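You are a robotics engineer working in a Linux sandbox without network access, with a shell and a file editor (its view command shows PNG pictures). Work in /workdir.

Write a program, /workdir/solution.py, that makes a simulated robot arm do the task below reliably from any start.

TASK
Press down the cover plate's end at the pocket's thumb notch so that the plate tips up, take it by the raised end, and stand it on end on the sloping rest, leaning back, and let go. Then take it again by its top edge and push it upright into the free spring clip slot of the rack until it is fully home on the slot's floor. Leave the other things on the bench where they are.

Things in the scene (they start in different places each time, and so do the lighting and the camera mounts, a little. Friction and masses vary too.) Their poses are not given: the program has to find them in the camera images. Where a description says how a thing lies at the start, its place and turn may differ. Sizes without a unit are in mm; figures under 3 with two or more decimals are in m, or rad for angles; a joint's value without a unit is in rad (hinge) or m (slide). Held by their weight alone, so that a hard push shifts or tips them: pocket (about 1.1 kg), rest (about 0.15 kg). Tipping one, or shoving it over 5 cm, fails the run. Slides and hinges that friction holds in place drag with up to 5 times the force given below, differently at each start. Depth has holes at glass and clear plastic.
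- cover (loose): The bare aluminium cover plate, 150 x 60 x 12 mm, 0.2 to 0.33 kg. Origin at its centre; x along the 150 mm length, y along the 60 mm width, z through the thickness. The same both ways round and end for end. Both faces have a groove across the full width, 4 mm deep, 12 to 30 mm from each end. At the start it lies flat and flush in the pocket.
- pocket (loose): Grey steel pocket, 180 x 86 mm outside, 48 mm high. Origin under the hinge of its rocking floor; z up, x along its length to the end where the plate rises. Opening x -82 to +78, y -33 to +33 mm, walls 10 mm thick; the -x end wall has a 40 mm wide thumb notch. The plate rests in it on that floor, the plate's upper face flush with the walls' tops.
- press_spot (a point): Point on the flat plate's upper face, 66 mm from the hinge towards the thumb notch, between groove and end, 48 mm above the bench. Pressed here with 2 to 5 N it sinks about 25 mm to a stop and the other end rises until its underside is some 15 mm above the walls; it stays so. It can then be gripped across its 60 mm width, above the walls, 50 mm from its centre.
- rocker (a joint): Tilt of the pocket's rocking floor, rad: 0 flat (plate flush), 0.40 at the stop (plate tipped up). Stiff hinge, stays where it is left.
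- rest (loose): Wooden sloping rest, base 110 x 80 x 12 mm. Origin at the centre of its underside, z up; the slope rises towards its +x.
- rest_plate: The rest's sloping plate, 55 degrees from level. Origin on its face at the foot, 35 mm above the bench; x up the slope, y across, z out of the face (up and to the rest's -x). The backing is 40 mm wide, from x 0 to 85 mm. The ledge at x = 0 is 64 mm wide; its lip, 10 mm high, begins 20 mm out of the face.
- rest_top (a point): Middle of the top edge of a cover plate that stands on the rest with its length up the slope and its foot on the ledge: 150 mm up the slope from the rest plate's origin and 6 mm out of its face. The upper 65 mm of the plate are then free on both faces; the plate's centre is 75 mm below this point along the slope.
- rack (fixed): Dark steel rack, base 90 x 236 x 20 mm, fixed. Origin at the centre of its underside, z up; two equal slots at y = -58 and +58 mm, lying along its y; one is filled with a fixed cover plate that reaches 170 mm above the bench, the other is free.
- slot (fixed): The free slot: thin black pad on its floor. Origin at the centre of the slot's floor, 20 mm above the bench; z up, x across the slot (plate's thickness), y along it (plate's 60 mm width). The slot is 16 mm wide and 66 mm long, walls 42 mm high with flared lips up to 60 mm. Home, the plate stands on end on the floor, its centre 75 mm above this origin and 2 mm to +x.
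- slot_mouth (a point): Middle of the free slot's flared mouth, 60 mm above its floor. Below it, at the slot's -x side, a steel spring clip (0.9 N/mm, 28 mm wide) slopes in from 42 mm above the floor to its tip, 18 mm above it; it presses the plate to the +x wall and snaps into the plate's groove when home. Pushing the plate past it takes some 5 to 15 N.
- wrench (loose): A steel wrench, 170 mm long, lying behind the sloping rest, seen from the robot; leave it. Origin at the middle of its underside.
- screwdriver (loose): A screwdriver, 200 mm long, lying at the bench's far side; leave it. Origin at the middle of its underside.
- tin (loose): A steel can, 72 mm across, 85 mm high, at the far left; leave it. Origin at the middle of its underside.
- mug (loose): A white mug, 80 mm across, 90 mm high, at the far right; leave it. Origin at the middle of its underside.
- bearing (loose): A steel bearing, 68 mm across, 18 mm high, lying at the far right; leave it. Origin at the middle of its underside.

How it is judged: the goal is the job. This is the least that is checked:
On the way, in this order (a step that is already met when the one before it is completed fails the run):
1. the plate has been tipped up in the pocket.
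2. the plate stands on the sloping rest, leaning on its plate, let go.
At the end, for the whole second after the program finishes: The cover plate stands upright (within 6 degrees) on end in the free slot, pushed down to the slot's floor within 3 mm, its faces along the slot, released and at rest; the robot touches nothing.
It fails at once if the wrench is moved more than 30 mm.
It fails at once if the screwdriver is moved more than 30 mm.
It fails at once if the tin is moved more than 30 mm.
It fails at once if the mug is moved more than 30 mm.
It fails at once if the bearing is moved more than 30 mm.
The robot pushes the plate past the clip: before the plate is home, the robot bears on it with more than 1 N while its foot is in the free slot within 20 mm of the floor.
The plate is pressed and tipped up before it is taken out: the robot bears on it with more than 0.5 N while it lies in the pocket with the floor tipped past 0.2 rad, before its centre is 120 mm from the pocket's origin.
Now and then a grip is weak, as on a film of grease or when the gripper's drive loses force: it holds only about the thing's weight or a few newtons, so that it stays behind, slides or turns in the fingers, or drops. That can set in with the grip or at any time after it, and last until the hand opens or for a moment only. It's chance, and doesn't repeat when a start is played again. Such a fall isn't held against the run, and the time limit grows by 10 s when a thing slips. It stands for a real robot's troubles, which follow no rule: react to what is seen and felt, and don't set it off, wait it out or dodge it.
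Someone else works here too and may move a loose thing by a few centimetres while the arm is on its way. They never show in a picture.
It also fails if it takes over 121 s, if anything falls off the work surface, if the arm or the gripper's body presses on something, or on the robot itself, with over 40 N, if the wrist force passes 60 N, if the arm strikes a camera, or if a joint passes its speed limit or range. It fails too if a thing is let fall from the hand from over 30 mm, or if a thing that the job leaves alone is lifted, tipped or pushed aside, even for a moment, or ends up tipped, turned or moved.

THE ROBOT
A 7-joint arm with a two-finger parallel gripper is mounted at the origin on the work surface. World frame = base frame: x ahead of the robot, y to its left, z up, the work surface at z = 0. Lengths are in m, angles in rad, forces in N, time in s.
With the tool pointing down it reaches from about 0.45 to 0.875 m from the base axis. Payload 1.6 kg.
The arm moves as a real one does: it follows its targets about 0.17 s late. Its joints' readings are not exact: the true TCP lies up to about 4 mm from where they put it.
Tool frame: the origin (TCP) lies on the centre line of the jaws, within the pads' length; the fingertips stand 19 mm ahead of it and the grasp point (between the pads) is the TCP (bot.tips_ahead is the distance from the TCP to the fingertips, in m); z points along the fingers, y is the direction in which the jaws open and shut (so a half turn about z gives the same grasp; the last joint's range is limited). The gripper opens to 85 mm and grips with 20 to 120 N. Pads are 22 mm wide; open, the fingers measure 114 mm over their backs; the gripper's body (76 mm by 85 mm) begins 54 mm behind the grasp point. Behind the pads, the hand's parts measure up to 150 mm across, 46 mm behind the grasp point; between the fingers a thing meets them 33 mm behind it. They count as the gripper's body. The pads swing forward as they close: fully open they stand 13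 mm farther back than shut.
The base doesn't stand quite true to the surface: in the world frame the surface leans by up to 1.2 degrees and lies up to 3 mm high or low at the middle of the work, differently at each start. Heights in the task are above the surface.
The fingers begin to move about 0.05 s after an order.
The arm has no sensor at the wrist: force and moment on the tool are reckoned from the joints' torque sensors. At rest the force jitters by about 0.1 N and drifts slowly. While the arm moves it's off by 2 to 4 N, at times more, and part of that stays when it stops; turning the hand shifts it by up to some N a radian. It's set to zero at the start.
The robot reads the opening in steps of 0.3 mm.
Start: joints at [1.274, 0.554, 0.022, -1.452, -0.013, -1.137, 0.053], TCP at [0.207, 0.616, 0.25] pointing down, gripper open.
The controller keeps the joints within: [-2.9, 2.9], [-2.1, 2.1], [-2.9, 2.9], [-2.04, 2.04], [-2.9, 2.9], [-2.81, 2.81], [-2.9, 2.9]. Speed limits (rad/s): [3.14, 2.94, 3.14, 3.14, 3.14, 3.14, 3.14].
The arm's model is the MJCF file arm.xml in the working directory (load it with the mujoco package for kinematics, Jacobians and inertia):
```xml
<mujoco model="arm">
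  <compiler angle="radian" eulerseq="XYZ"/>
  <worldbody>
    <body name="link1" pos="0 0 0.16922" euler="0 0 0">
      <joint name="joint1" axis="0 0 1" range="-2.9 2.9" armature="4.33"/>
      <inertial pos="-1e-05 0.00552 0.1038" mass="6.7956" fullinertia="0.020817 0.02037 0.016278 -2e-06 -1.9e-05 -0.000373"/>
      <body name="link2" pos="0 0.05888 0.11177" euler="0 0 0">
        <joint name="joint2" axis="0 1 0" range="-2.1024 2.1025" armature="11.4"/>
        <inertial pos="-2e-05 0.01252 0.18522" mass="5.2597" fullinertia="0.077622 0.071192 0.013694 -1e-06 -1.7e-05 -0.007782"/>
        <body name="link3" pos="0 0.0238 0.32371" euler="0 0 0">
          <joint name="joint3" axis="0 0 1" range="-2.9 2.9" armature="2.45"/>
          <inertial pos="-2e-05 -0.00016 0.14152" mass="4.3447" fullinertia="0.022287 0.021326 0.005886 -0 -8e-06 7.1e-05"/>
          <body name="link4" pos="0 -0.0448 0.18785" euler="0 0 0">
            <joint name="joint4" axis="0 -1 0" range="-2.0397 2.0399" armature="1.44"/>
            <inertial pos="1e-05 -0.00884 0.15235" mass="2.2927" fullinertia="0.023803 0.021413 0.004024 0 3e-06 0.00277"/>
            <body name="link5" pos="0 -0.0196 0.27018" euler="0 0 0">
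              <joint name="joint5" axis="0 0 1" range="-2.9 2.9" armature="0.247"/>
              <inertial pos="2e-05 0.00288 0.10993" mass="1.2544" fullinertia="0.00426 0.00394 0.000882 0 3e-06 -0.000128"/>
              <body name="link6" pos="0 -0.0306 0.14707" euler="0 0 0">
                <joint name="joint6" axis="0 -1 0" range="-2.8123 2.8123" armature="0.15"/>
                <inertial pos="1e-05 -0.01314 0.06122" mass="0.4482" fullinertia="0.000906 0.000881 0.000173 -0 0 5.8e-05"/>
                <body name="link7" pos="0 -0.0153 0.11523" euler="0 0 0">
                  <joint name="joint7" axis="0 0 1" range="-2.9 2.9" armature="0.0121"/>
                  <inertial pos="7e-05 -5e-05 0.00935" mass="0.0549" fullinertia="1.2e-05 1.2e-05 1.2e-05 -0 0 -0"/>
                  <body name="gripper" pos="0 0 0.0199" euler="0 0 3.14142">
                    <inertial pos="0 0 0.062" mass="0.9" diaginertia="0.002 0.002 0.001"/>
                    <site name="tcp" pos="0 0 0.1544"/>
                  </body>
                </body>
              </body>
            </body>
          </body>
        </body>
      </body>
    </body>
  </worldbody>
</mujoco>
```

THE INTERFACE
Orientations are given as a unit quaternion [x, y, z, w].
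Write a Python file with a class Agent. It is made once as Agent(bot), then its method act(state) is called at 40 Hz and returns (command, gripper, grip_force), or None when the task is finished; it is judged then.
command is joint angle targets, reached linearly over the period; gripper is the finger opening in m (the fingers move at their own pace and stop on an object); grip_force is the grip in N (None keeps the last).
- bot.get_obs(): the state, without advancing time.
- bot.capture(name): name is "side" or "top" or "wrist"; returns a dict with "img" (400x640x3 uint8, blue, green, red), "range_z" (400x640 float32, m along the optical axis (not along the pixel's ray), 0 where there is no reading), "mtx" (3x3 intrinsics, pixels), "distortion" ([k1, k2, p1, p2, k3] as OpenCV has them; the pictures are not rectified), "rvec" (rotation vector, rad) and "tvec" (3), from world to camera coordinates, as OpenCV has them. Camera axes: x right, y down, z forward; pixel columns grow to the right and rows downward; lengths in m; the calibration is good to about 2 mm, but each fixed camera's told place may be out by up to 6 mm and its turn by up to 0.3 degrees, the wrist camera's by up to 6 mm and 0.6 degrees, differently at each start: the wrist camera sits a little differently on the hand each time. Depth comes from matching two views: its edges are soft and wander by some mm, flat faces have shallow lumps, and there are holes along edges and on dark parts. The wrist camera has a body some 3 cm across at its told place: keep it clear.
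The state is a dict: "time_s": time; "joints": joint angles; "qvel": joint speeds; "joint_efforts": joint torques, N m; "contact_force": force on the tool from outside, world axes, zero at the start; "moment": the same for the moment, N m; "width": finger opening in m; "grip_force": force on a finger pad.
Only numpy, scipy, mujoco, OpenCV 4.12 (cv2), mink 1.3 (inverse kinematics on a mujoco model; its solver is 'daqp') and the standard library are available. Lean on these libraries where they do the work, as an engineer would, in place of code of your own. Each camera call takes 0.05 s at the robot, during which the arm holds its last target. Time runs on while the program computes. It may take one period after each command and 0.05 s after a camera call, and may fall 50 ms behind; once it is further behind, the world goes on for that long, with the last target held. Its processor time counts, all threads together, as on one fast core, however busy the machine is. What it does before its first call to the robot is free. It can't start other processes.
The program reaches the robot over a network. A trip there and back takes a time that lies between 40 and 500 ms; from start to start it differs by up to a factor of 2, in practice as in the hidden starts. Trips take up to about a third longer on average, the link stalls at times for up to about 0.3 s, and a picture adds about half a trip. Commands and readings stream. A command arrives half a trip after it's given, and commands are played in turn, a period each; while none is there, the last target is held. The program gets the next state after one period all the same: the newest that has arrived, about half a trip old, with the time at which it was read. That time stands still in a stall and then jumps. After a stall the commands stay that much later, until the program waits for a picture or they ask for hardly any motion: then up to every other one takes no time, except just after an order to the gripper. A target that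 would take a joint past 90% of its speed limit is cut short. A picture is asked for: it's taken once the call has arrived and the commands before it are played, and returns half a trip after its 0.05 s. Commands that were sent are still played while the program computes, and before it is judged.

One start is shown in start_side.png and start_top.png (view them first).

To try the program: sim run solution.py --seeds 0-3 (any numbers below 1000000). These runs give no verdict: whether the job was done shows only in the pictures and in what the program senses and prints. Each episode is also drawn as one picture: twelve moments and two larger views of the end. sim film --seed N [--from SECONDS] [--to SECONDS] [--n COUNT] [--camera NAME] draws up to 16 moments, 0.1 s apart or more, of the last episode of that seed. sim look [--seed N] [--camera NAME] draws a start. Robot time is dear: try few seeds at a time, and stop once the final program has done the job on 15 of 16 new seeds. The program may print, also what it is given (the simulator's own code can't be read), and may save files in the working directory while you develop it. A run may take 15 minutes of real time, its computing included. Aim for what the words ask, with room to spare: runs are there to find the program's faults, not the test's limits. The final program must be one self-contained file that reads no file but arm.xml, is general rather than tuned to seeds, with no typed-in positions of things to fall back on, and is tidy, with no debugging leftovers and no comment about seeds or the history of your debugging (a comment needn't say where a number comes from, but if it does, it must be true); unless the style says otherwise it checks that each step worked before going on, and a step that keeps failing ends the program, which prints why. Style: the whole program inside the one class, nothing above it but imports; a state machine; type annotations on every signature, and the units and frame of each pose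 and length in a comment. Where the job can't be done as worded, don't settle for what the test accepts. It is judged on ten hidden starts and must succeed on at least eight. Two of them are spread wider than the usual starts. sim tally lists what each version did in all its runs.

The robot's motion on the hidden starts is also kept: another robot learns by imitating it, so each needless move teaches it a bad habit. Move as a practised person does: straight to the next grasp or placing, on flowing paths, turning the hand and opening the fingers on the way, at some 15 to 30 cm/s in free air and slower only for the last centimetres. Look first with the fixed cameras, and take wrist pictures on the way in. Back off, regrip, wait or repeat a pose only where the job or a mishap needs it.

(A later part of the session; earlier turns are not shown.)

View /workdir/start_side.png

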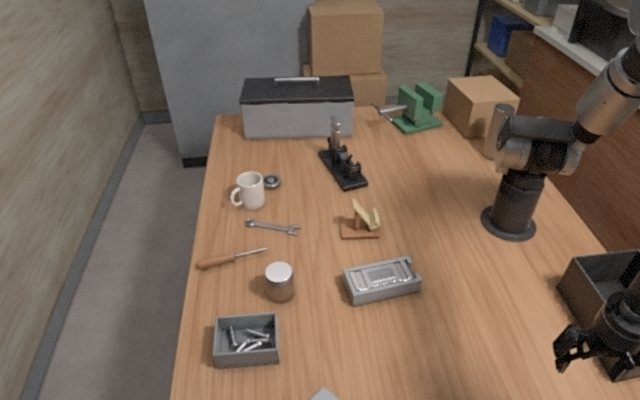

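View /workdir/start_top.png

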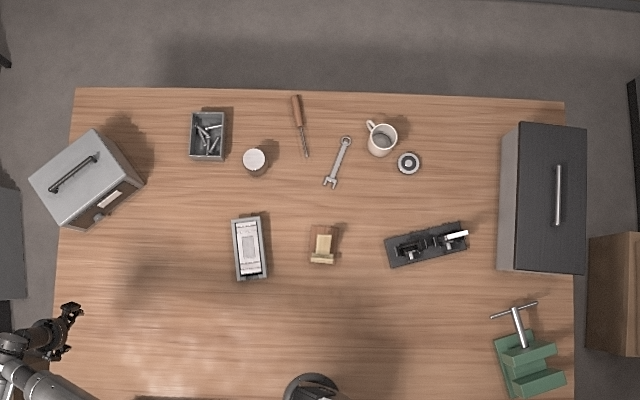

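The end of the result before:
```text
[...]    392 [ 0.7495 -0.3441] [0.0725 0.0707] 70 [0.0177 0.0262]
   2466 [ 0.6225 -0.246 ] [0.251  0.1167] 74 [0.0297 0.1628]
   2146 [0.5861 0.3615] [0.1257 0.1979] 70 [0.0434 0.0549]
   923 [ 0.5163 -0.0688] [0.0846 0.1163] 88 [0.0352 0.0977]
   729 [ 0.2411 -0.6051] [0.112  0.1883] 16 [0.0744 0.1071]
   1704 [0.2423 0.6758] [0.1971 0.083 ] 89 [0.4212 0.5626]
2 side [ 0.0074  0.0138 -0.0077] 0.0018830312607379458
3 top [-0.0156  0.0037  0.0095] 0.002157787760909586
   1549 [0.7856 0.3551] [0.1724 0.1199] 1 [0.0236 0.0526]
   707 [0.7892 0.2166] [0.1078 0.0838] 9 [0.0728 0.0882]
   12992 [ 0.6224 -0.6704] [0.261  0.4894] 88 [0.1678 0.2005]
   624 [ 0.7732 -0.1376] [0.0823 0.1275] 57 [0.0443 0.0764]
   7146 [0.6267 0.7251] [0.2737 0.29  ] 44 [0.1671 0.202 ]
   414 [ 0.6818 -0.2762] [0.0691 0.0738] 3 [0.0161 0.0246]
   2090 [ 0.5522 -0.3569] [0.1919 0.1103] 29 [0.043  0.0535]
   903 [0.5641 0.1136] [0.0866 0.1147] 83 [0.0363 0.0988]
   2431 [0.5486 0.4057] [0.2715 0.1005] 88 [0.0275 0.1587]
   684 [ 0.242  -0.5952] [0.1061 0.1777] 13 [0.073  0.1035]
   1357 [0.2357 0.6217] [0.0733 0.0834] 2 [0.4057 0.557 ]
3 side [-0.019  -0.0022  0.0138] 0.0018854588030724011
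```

```bash
cd /workdir; cat > dev/survey.py <<'E'
import numpy as np, pickle, time, os, mujoco, mink
from scipy.spatial.transform import Rotation as Rot, Slerp
def down(yaw,tilt=0): return Rot.from_euler('ZY',[yaw,-tilt],degrees=True)*Rot.from_euler('x',np.pi)
class Agent:
    def __init__(s,bot):
        s.bot=bot; s.m=mujoco.MjModel.from_xml_path('arm.xml'); s.c=mink.Configuration(s.m)
        s.t=mink.FrameTask('tcp','site',1,.3,lm_damping=1e-3); s.p=mink.PostureTask(s.m,[0,0,.01,0,0,0,0]); s.p.set_target(np.zeros(7))
        s.lim=[mink.ConfigurationLimit(s.m)]; s.g=s.run(); s.w=.085; s.log=[]; s.pics=[]
    def ik(s,p,R):
        s.t.set_target(mink.SE3.from_rotation_and_translation(mink.SO3.from_matrix(R.as_matrix()),p))
        for _ in range(2): s.c.integrate_inplace(mink.solve_ik(s.c,[s.t,s.p],1,'daqp',1e-6,limits=s.lim),1)
        return s.c.q.copy()
    def go(s,p,R,v=.25):
        T=s.c.get_transform_frame_to_world('tcp','site'); p0=T.translation().copy();R0=Rot.from_matrix(T.rotation().as_matrix())
        n=int(40*max(np.linalg.norm(p-p0)/v,(R0.inv()*R).magnitude()/1.,.1)); k=np.convolve(np.ones(n),np.hanning(18)); u=np.clip(np.cumsum(k)/k.sum(),0,1)
        sl=Slerp([0,1],Rot.concatenate([R0,R]))
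        for a in u: yield s.ik(p0+a*(p-p0),sl(a))
    def wait(s,n):
        for _ in range(n): yield s.c.q.copy()
    def pic(s,tag,n=12):
        yield from s.wait(n)
        c=s.bot.capture('wrist'); c['st']=s.bot.get_obs(); c['q']=s.c.q.copy(); c['tag']=tag; s.pics.append(c)
    def run(s):
        s.c.update(s.st['joints']); A=np.array
        yield from s.pic('start',1)
        yield from s.go(A([.40,.32,.27]),down(-12)); yield from s.pic('rack0')
        yield from s.go(A([.40,.38,.19]),down(78)); yield from s.pic('rack1')
        yield from s.go(A([.40,.38,.27]),down(78))
        yield from s.go(A([.53,.33,.22]),down(-12,-25)); yield from s.pic('rack2')
        yield from s.go(A([.50,.10,.25]),down(0,-15))
        yield from s.go(A([.48,.013,.18]),down(0,-15)); yield from s.pic('rest0')
        yield from s.go(A([.50,.06,.15]),down(90)); yield from s.pic('rest1')
        s.w=0
        yield from s.go(A([.50,-.1,.2]),down(45))
        yield from s.go(A([.492,-.352,.14]),down(4)); yield from s.pic('pocket0')
        yield from s.go(A([.492,-.352,.10]),down(4)); yield from s.pic('pocket1',0); yield from s.pic('pocket2')
        pickle.dump((s.pics,s.log),open('data/survey.pkl','wb'))
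    def act(s,st):
        s.st=st; q=next(s.g,None)
        if q is None: return None
        s.log.append((st,q,s.w))
        return q,s.w,60
E
sim run dev/survey.py --seeds 1
cat > dev/v3.py <<'E'
from util import *
np.set_printoptions(precision=4,suppress=True)
pics,log=pickle.load(open('data/survey.pkl','rb'))
rows=[]
for c in pics:
    P,ok=cloud(c); H=P[...,2]-(.0185*P[...,0]+.002*P[...,1]-.0076)
    R,p=fk(c['q']);R2,p2=fk(c['st']['joints']);Rc,pc=campose(c);print(c['tag'],c['q'],R.T@(pc-p),p2-p,c['st']['contact_force'],c['st']['width'])
    h=cv2.applyColorMap(np.clip((H+.01)/.11*255,0,255).astype(np.uint8),cv2.COLORMAP_TURBO);h[~ok]=0
    im=(255*(c['img']/255)**.6).astype(np.uint8)
    rows.append(cv2.resize(np.hstack([im,h]),None,fx=1.5,fy=1.5))
cv2.imwrite('pics/a.png',np.vstack(rows[1:4]));cv2.imwrite('pics/b.png',np.vstack(rows[4:7]))
E
python dev/v3.py
```

View /workdir/pics/a.png

View /workdir/pics/b.png

```text
seed 1: ran (24.18 s)
  peaks (forces smoothed over 0.04 s; joint_speed as a share of its limit): {'wrist_N': 1.06, 'joint_speed': 0.31}
seed 1 drawn, picture: /workdir/pics/film_5_1.png
1 run
start [ 1.2742  0.5544  0.0225 -1.4525 -0.0129 -1.1366  0.0528] [ 0.0664  0.012  -0.1243] [0. 0. 0.] [0.0549 0.0971 0.0398] 0.084942
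rack0 [ 0.7287  0.2998 -0.     -1.799   0.     -1.0428  0.9383] [ 0.066   0.0114 -0.1241] [-0.  0. -0.] [-7.4367  3.1419  0.7218] 0.084942
rack1 [ 0.8098  0.456   0.     -1.7898 -0.     -0.8958 -0.5513] [ 0.0658  0.0124 -0.1247] [-0.0001 -0.0001  0.    ] [-1.1633  1.8303 -0.0665] 0.084942
rack2 [ 0.4745  0.7285 -0.     -1.2595  0.271  -1.503   0.6177] [ 0.0659  0.0112 -0.1239] [-0.0002  0.0003 -0.    ] [-5.7012  0.774   0.7174] 0.084942
rest0 [ 0.0732  0.4867 -0.     -1.7965  0.021  -1.1196  0.0617] [ 0.0665  0.0115 -0.1247] [0.0001 0.0002 0.0002] [-3.3923  1.1174  1.9174] 0.084942
rest1 [ 0.1743  0.4392  0.     -1.9495 -0.     -0.7529 -1.3963] [ 0.0658  0.0122 -0.1239] [ 0.     -0.0001 -0.    ] [0.2275 0.8627 0.8779] 0.084942
pocket0 [-0.5753  0.6008 -0.     -1.6847  0.     -0.8561 -0.645 ] [ 0.0667  0.0112 -0.1249] [0.0002 0.0002 0.0004] [-5.5248 -0.5368 -1.8953] 0.0
pocket1 [-0.5753  0.6547  0.     -1.709  -0.     -0.7779 -0.645 ] [ 0.0661  0.0118 -0.1277] [-0.      0.     -0.0004] [-4.8601  1.0835  1.826 ] 0.0
pocket2 [-0.5753  0.6547  0.     -1.709  -0.     -0.7779 -0.645 ] [ 0.0664  0.012  -0.1243] [-0.  0. -0.] [-4.9336  1.2539  1.515 ] 0.0
```

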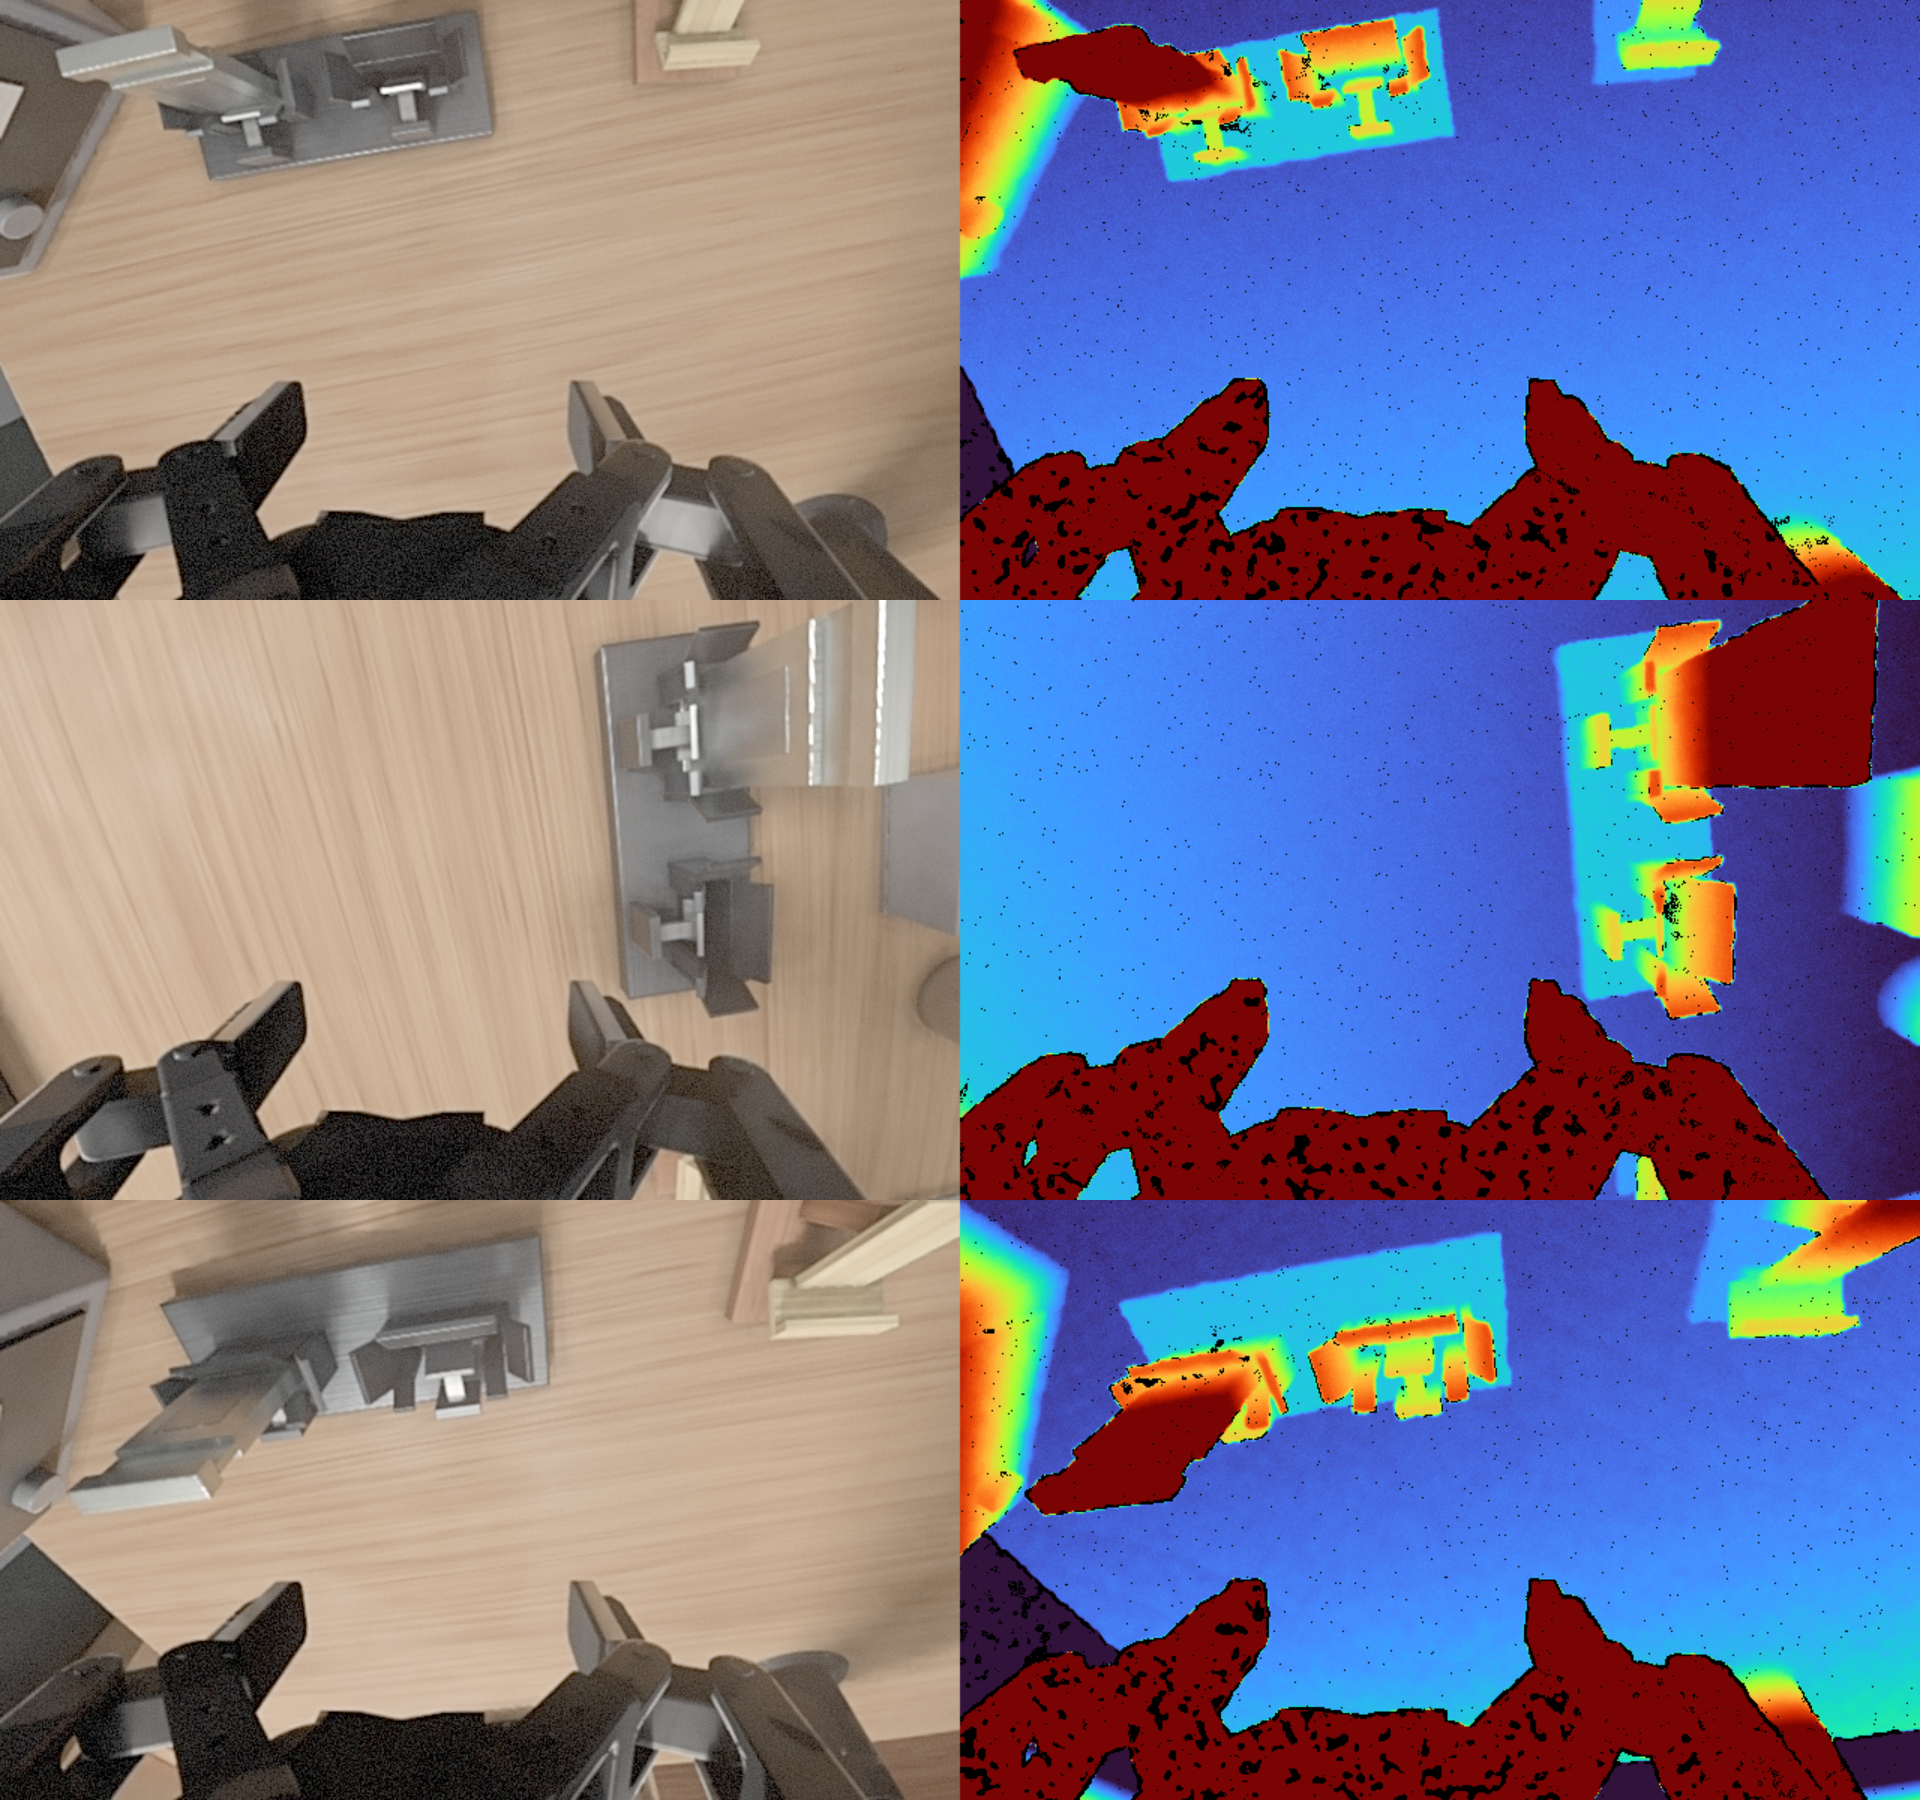

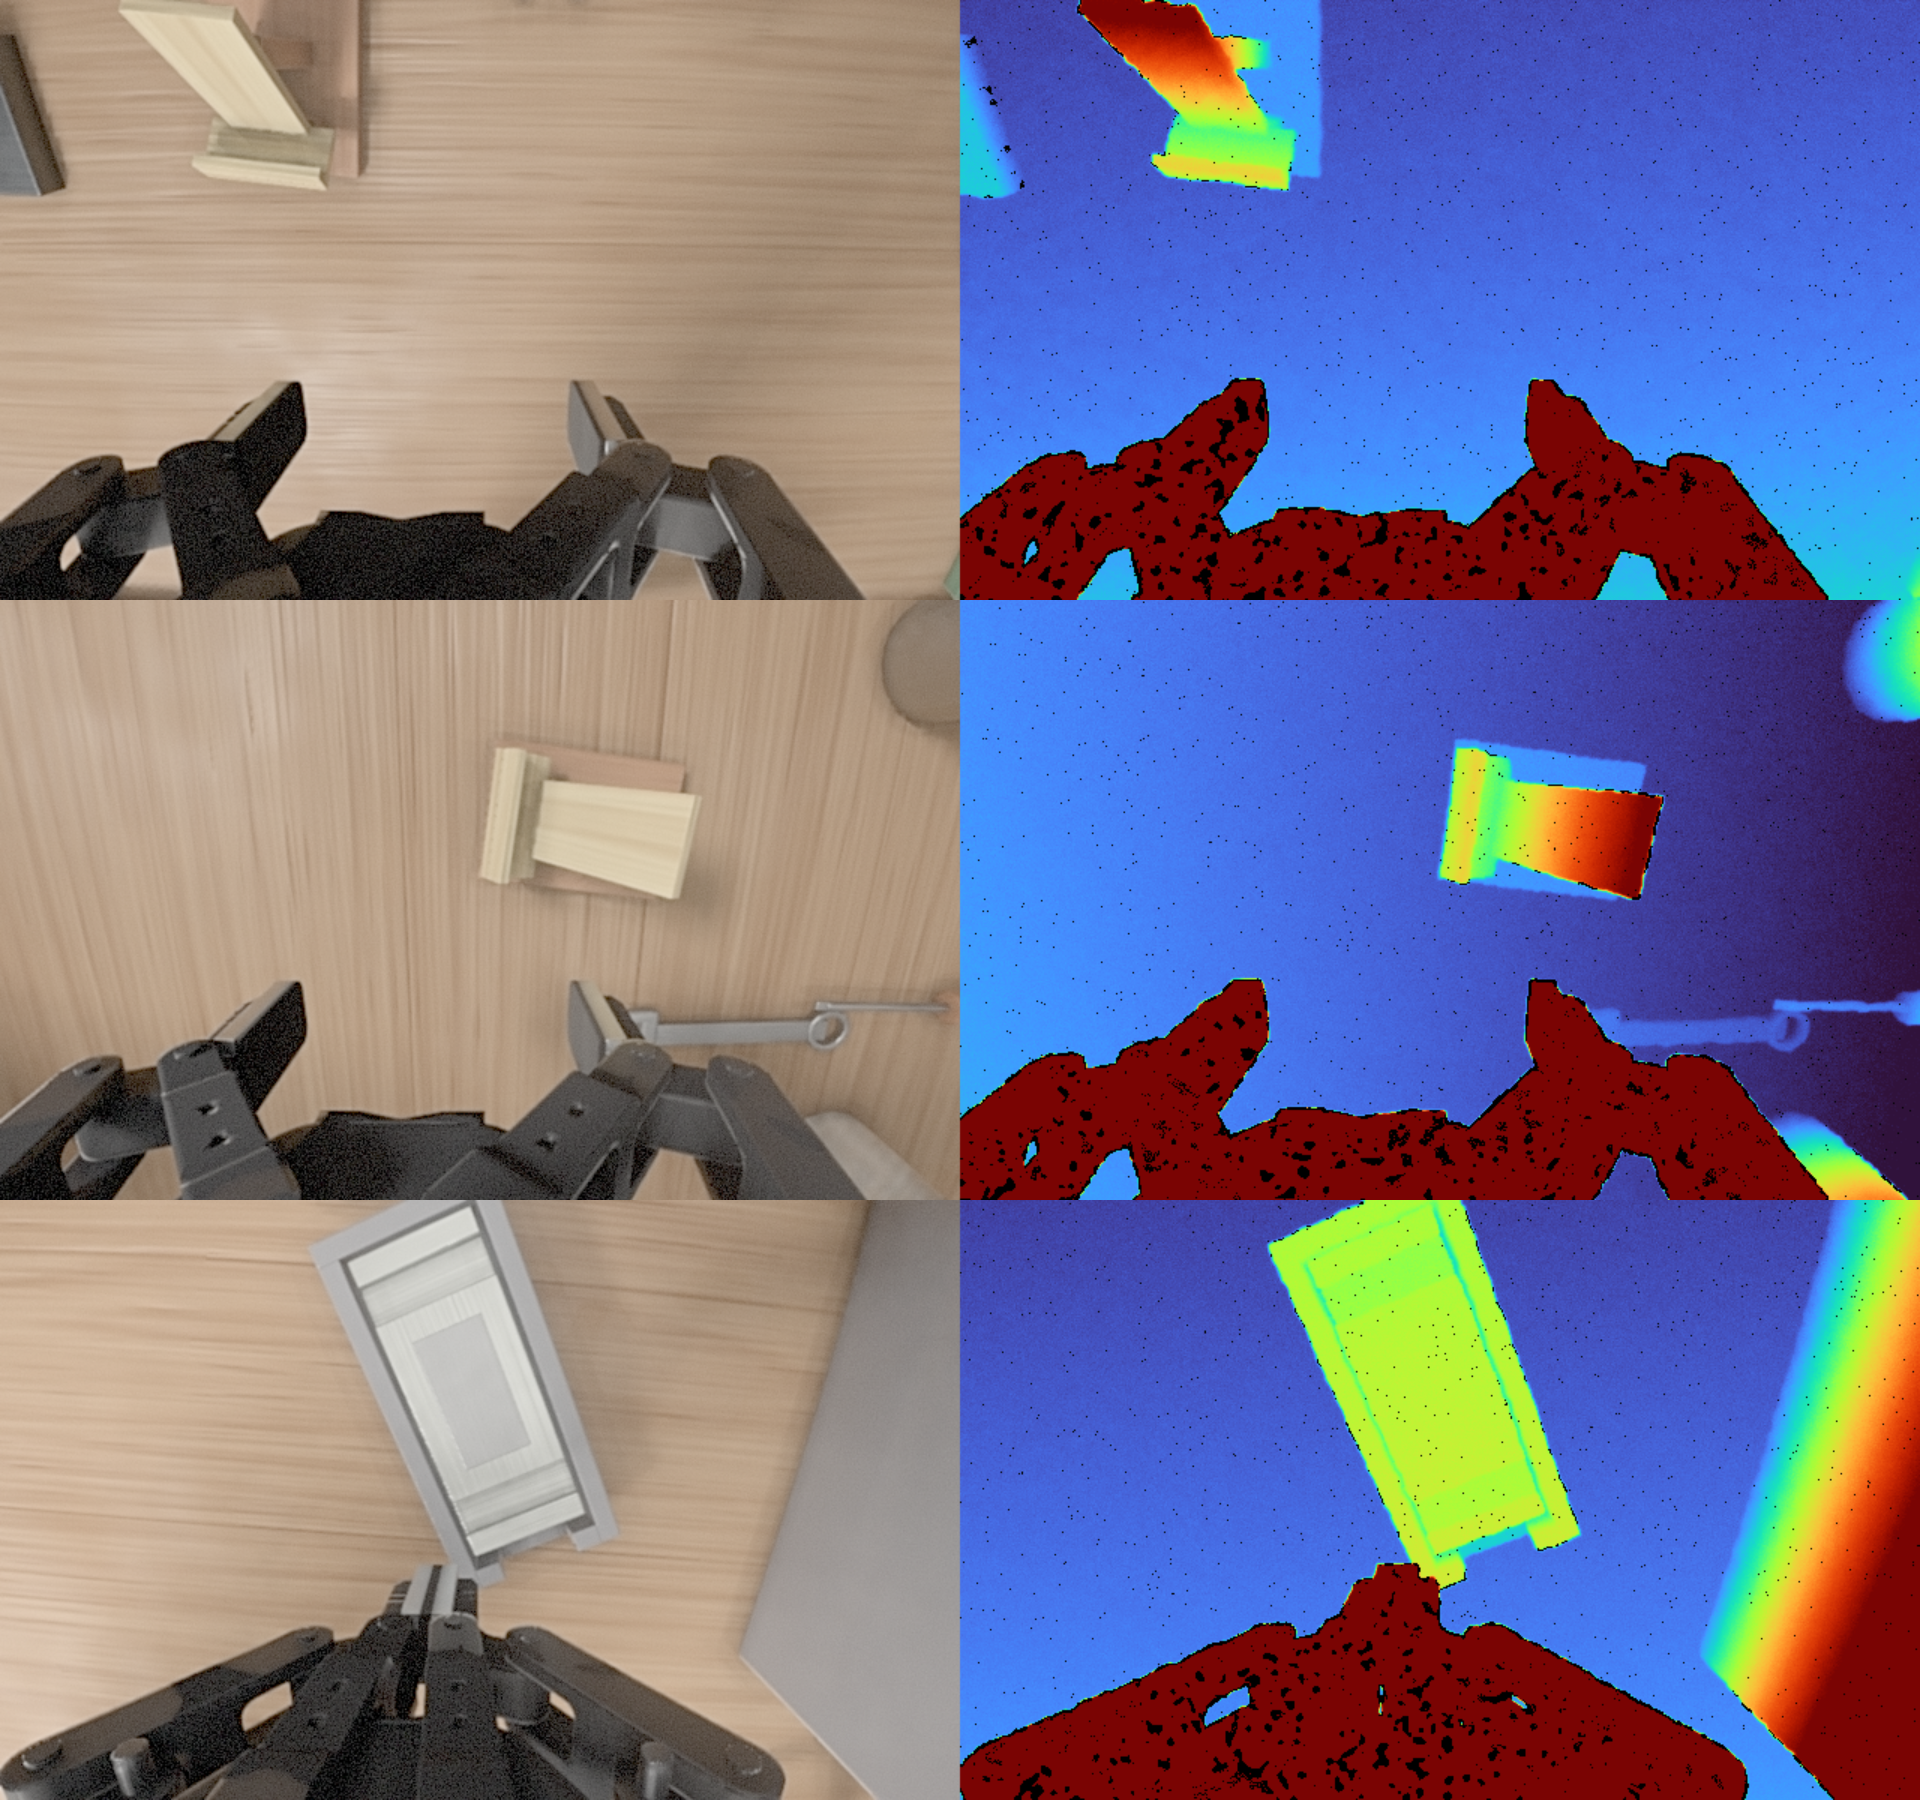

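```bash
cd /workdir; python -c "import matplotlib" ; cat > dev/v4.py <<'E'
from util import *
np.set_printoptions(precision=4,suppress=True)
pics,log=pickle.load(open('data/survey.pkl','rb'))
def plane(c):
    P,ok=cloud(c); Q=P[ok&(abs(P[...,2])<.025)&(P[...,0]>.1)]
    for t in (.01,.004,.002,.0015,.0015):
        k=np.linalg.lstsq(np.c_[Q[:,:2],np.ones(len(Q))],Q[:,2],rcond=None)[0]; r=Q[:,2]-Q[:,:2]@k[:2]-k[2]; Q=Q[abs(r)<t]
    return k,r.std()
for c in pics:
    k,s=plane(c); p=campose(c)[1]; print(c['tag'],k,s,k@[p[0],p[1],1], k@[.55,0,1])
def scat(Q,ax,lim,sc,col):
    W=int((lim[1]-lim[0])*sc);H=int((lim[3]-lim[2])*sc); im=np.full((H,W,3),255,np.uint8)
    for g in range(-200,200,10):
        cl=(150,150,150) if g%50==0 else (225,225,225)
        cv2.line(im,(int((g-lim[0])*sc),0),(int((g-lim[0])*sc),H),cl);cv2.line(im,(0,int((lim[3]-g)*sc)),(W,int((lim[3]-g)*sc)),cl)
    u=((Q[:,ax[0]]*1e3-lim[0])*sc).astype(int);v=((lim[3]-Q[:,ax[1]]*1e3)*sc).astype(int);s=(u>=0)&(u<W-1)&(v>=0)&(v<H-1)
    for a in(0,1):
      for b in (0,1): im[v[s]+a,u[s]+b]=col[s]
    return im
if __name__=='__main__':
  rows=[]
  for i in range(4):
    D=pickle.load(open(f'data/s{i}.pkl','rb')); c=D['wrist']; R,p=fk(D['st']['joints']); P,ok=cloud(c); Q=(P[ok]-p)@R; Q=Q[(Q[:,2]<.03)&(abs(Q[:,1])<.09)]
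    col=np.zeros((len(Q),3),np.uint8)
    rows.append(np.hstack([scat(Q,(1,2),(-80,80,-60,20),5,col),scat(Q,(0,2),(-30,50,-60,20),5,col)]))
  cv2.imwrite('pics/a.png',np.vstack(rows))
  c=pics[0];z=c['range_z']
  h=cv2.applyColorMap(np.clip((z-.09)/.07*255,0,255).astype(np.uint8),cv2.COLORMAP_TURBO);h[z==0]=0
  im=(255*(c['img']/255)**.5).astype(np.uint8)
  cv2.imwrite('pics/b.png',cv2.resize(np.vstack([im[240:360,130:450],h[240:360,130:450]]),None,fx=5,fy=5,interpolation=0))
E
python dev/v4.py
```

View /workdir/pics/a.png

View /workdir/pics/b.png

```text
start [-0.0186  0.0009  0.011 ] 0.000676379942069072 0.007120697853746452 0.0007617914712905599
rack0 [-0.0156  0.0045  0.0095] 0.0006848895974290424 0.0035709314691000785 0.0008812195406747575
rack1 [-0.017  -0.0007  0.0117] 0.00065280320569472 0.004146529049806077 0.0023329491955348808
rack2 [-0.0164 -0.0022  0.0125] 0.0006666960821287237 0.0013770201370166511 0.003454174339874076
rest0 [-0.0158 -0.0019  0.0116] 0.0006401679476892174 0.002462895721212893 0.002883407254884552
rest1 [-0.0156 -0.0037  0.0113] 0.0006381826541163155 0.002848758837970141 0.002729965514950408
pocket0 [-0.0169 -0.0011  0.012 ] 0.0006331991674709595 0.002972919950693497 0.002720126385398005
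pocket1 [-0.017  -0.0012  0.0121] 0.0006182504844588049 0.0030100558278311033 0.0027453086360215567
pocket2 [-0.0169 -0.0011  0.012 ] 0.0006181564077215484 0.0030012954131616153 0.0027485894767863162
Traceback (most recent call last):
  File "<string>", line 1, in <module>
    import matplotlib
ModuleNotFoundError: No module named 'matplotlib'
```

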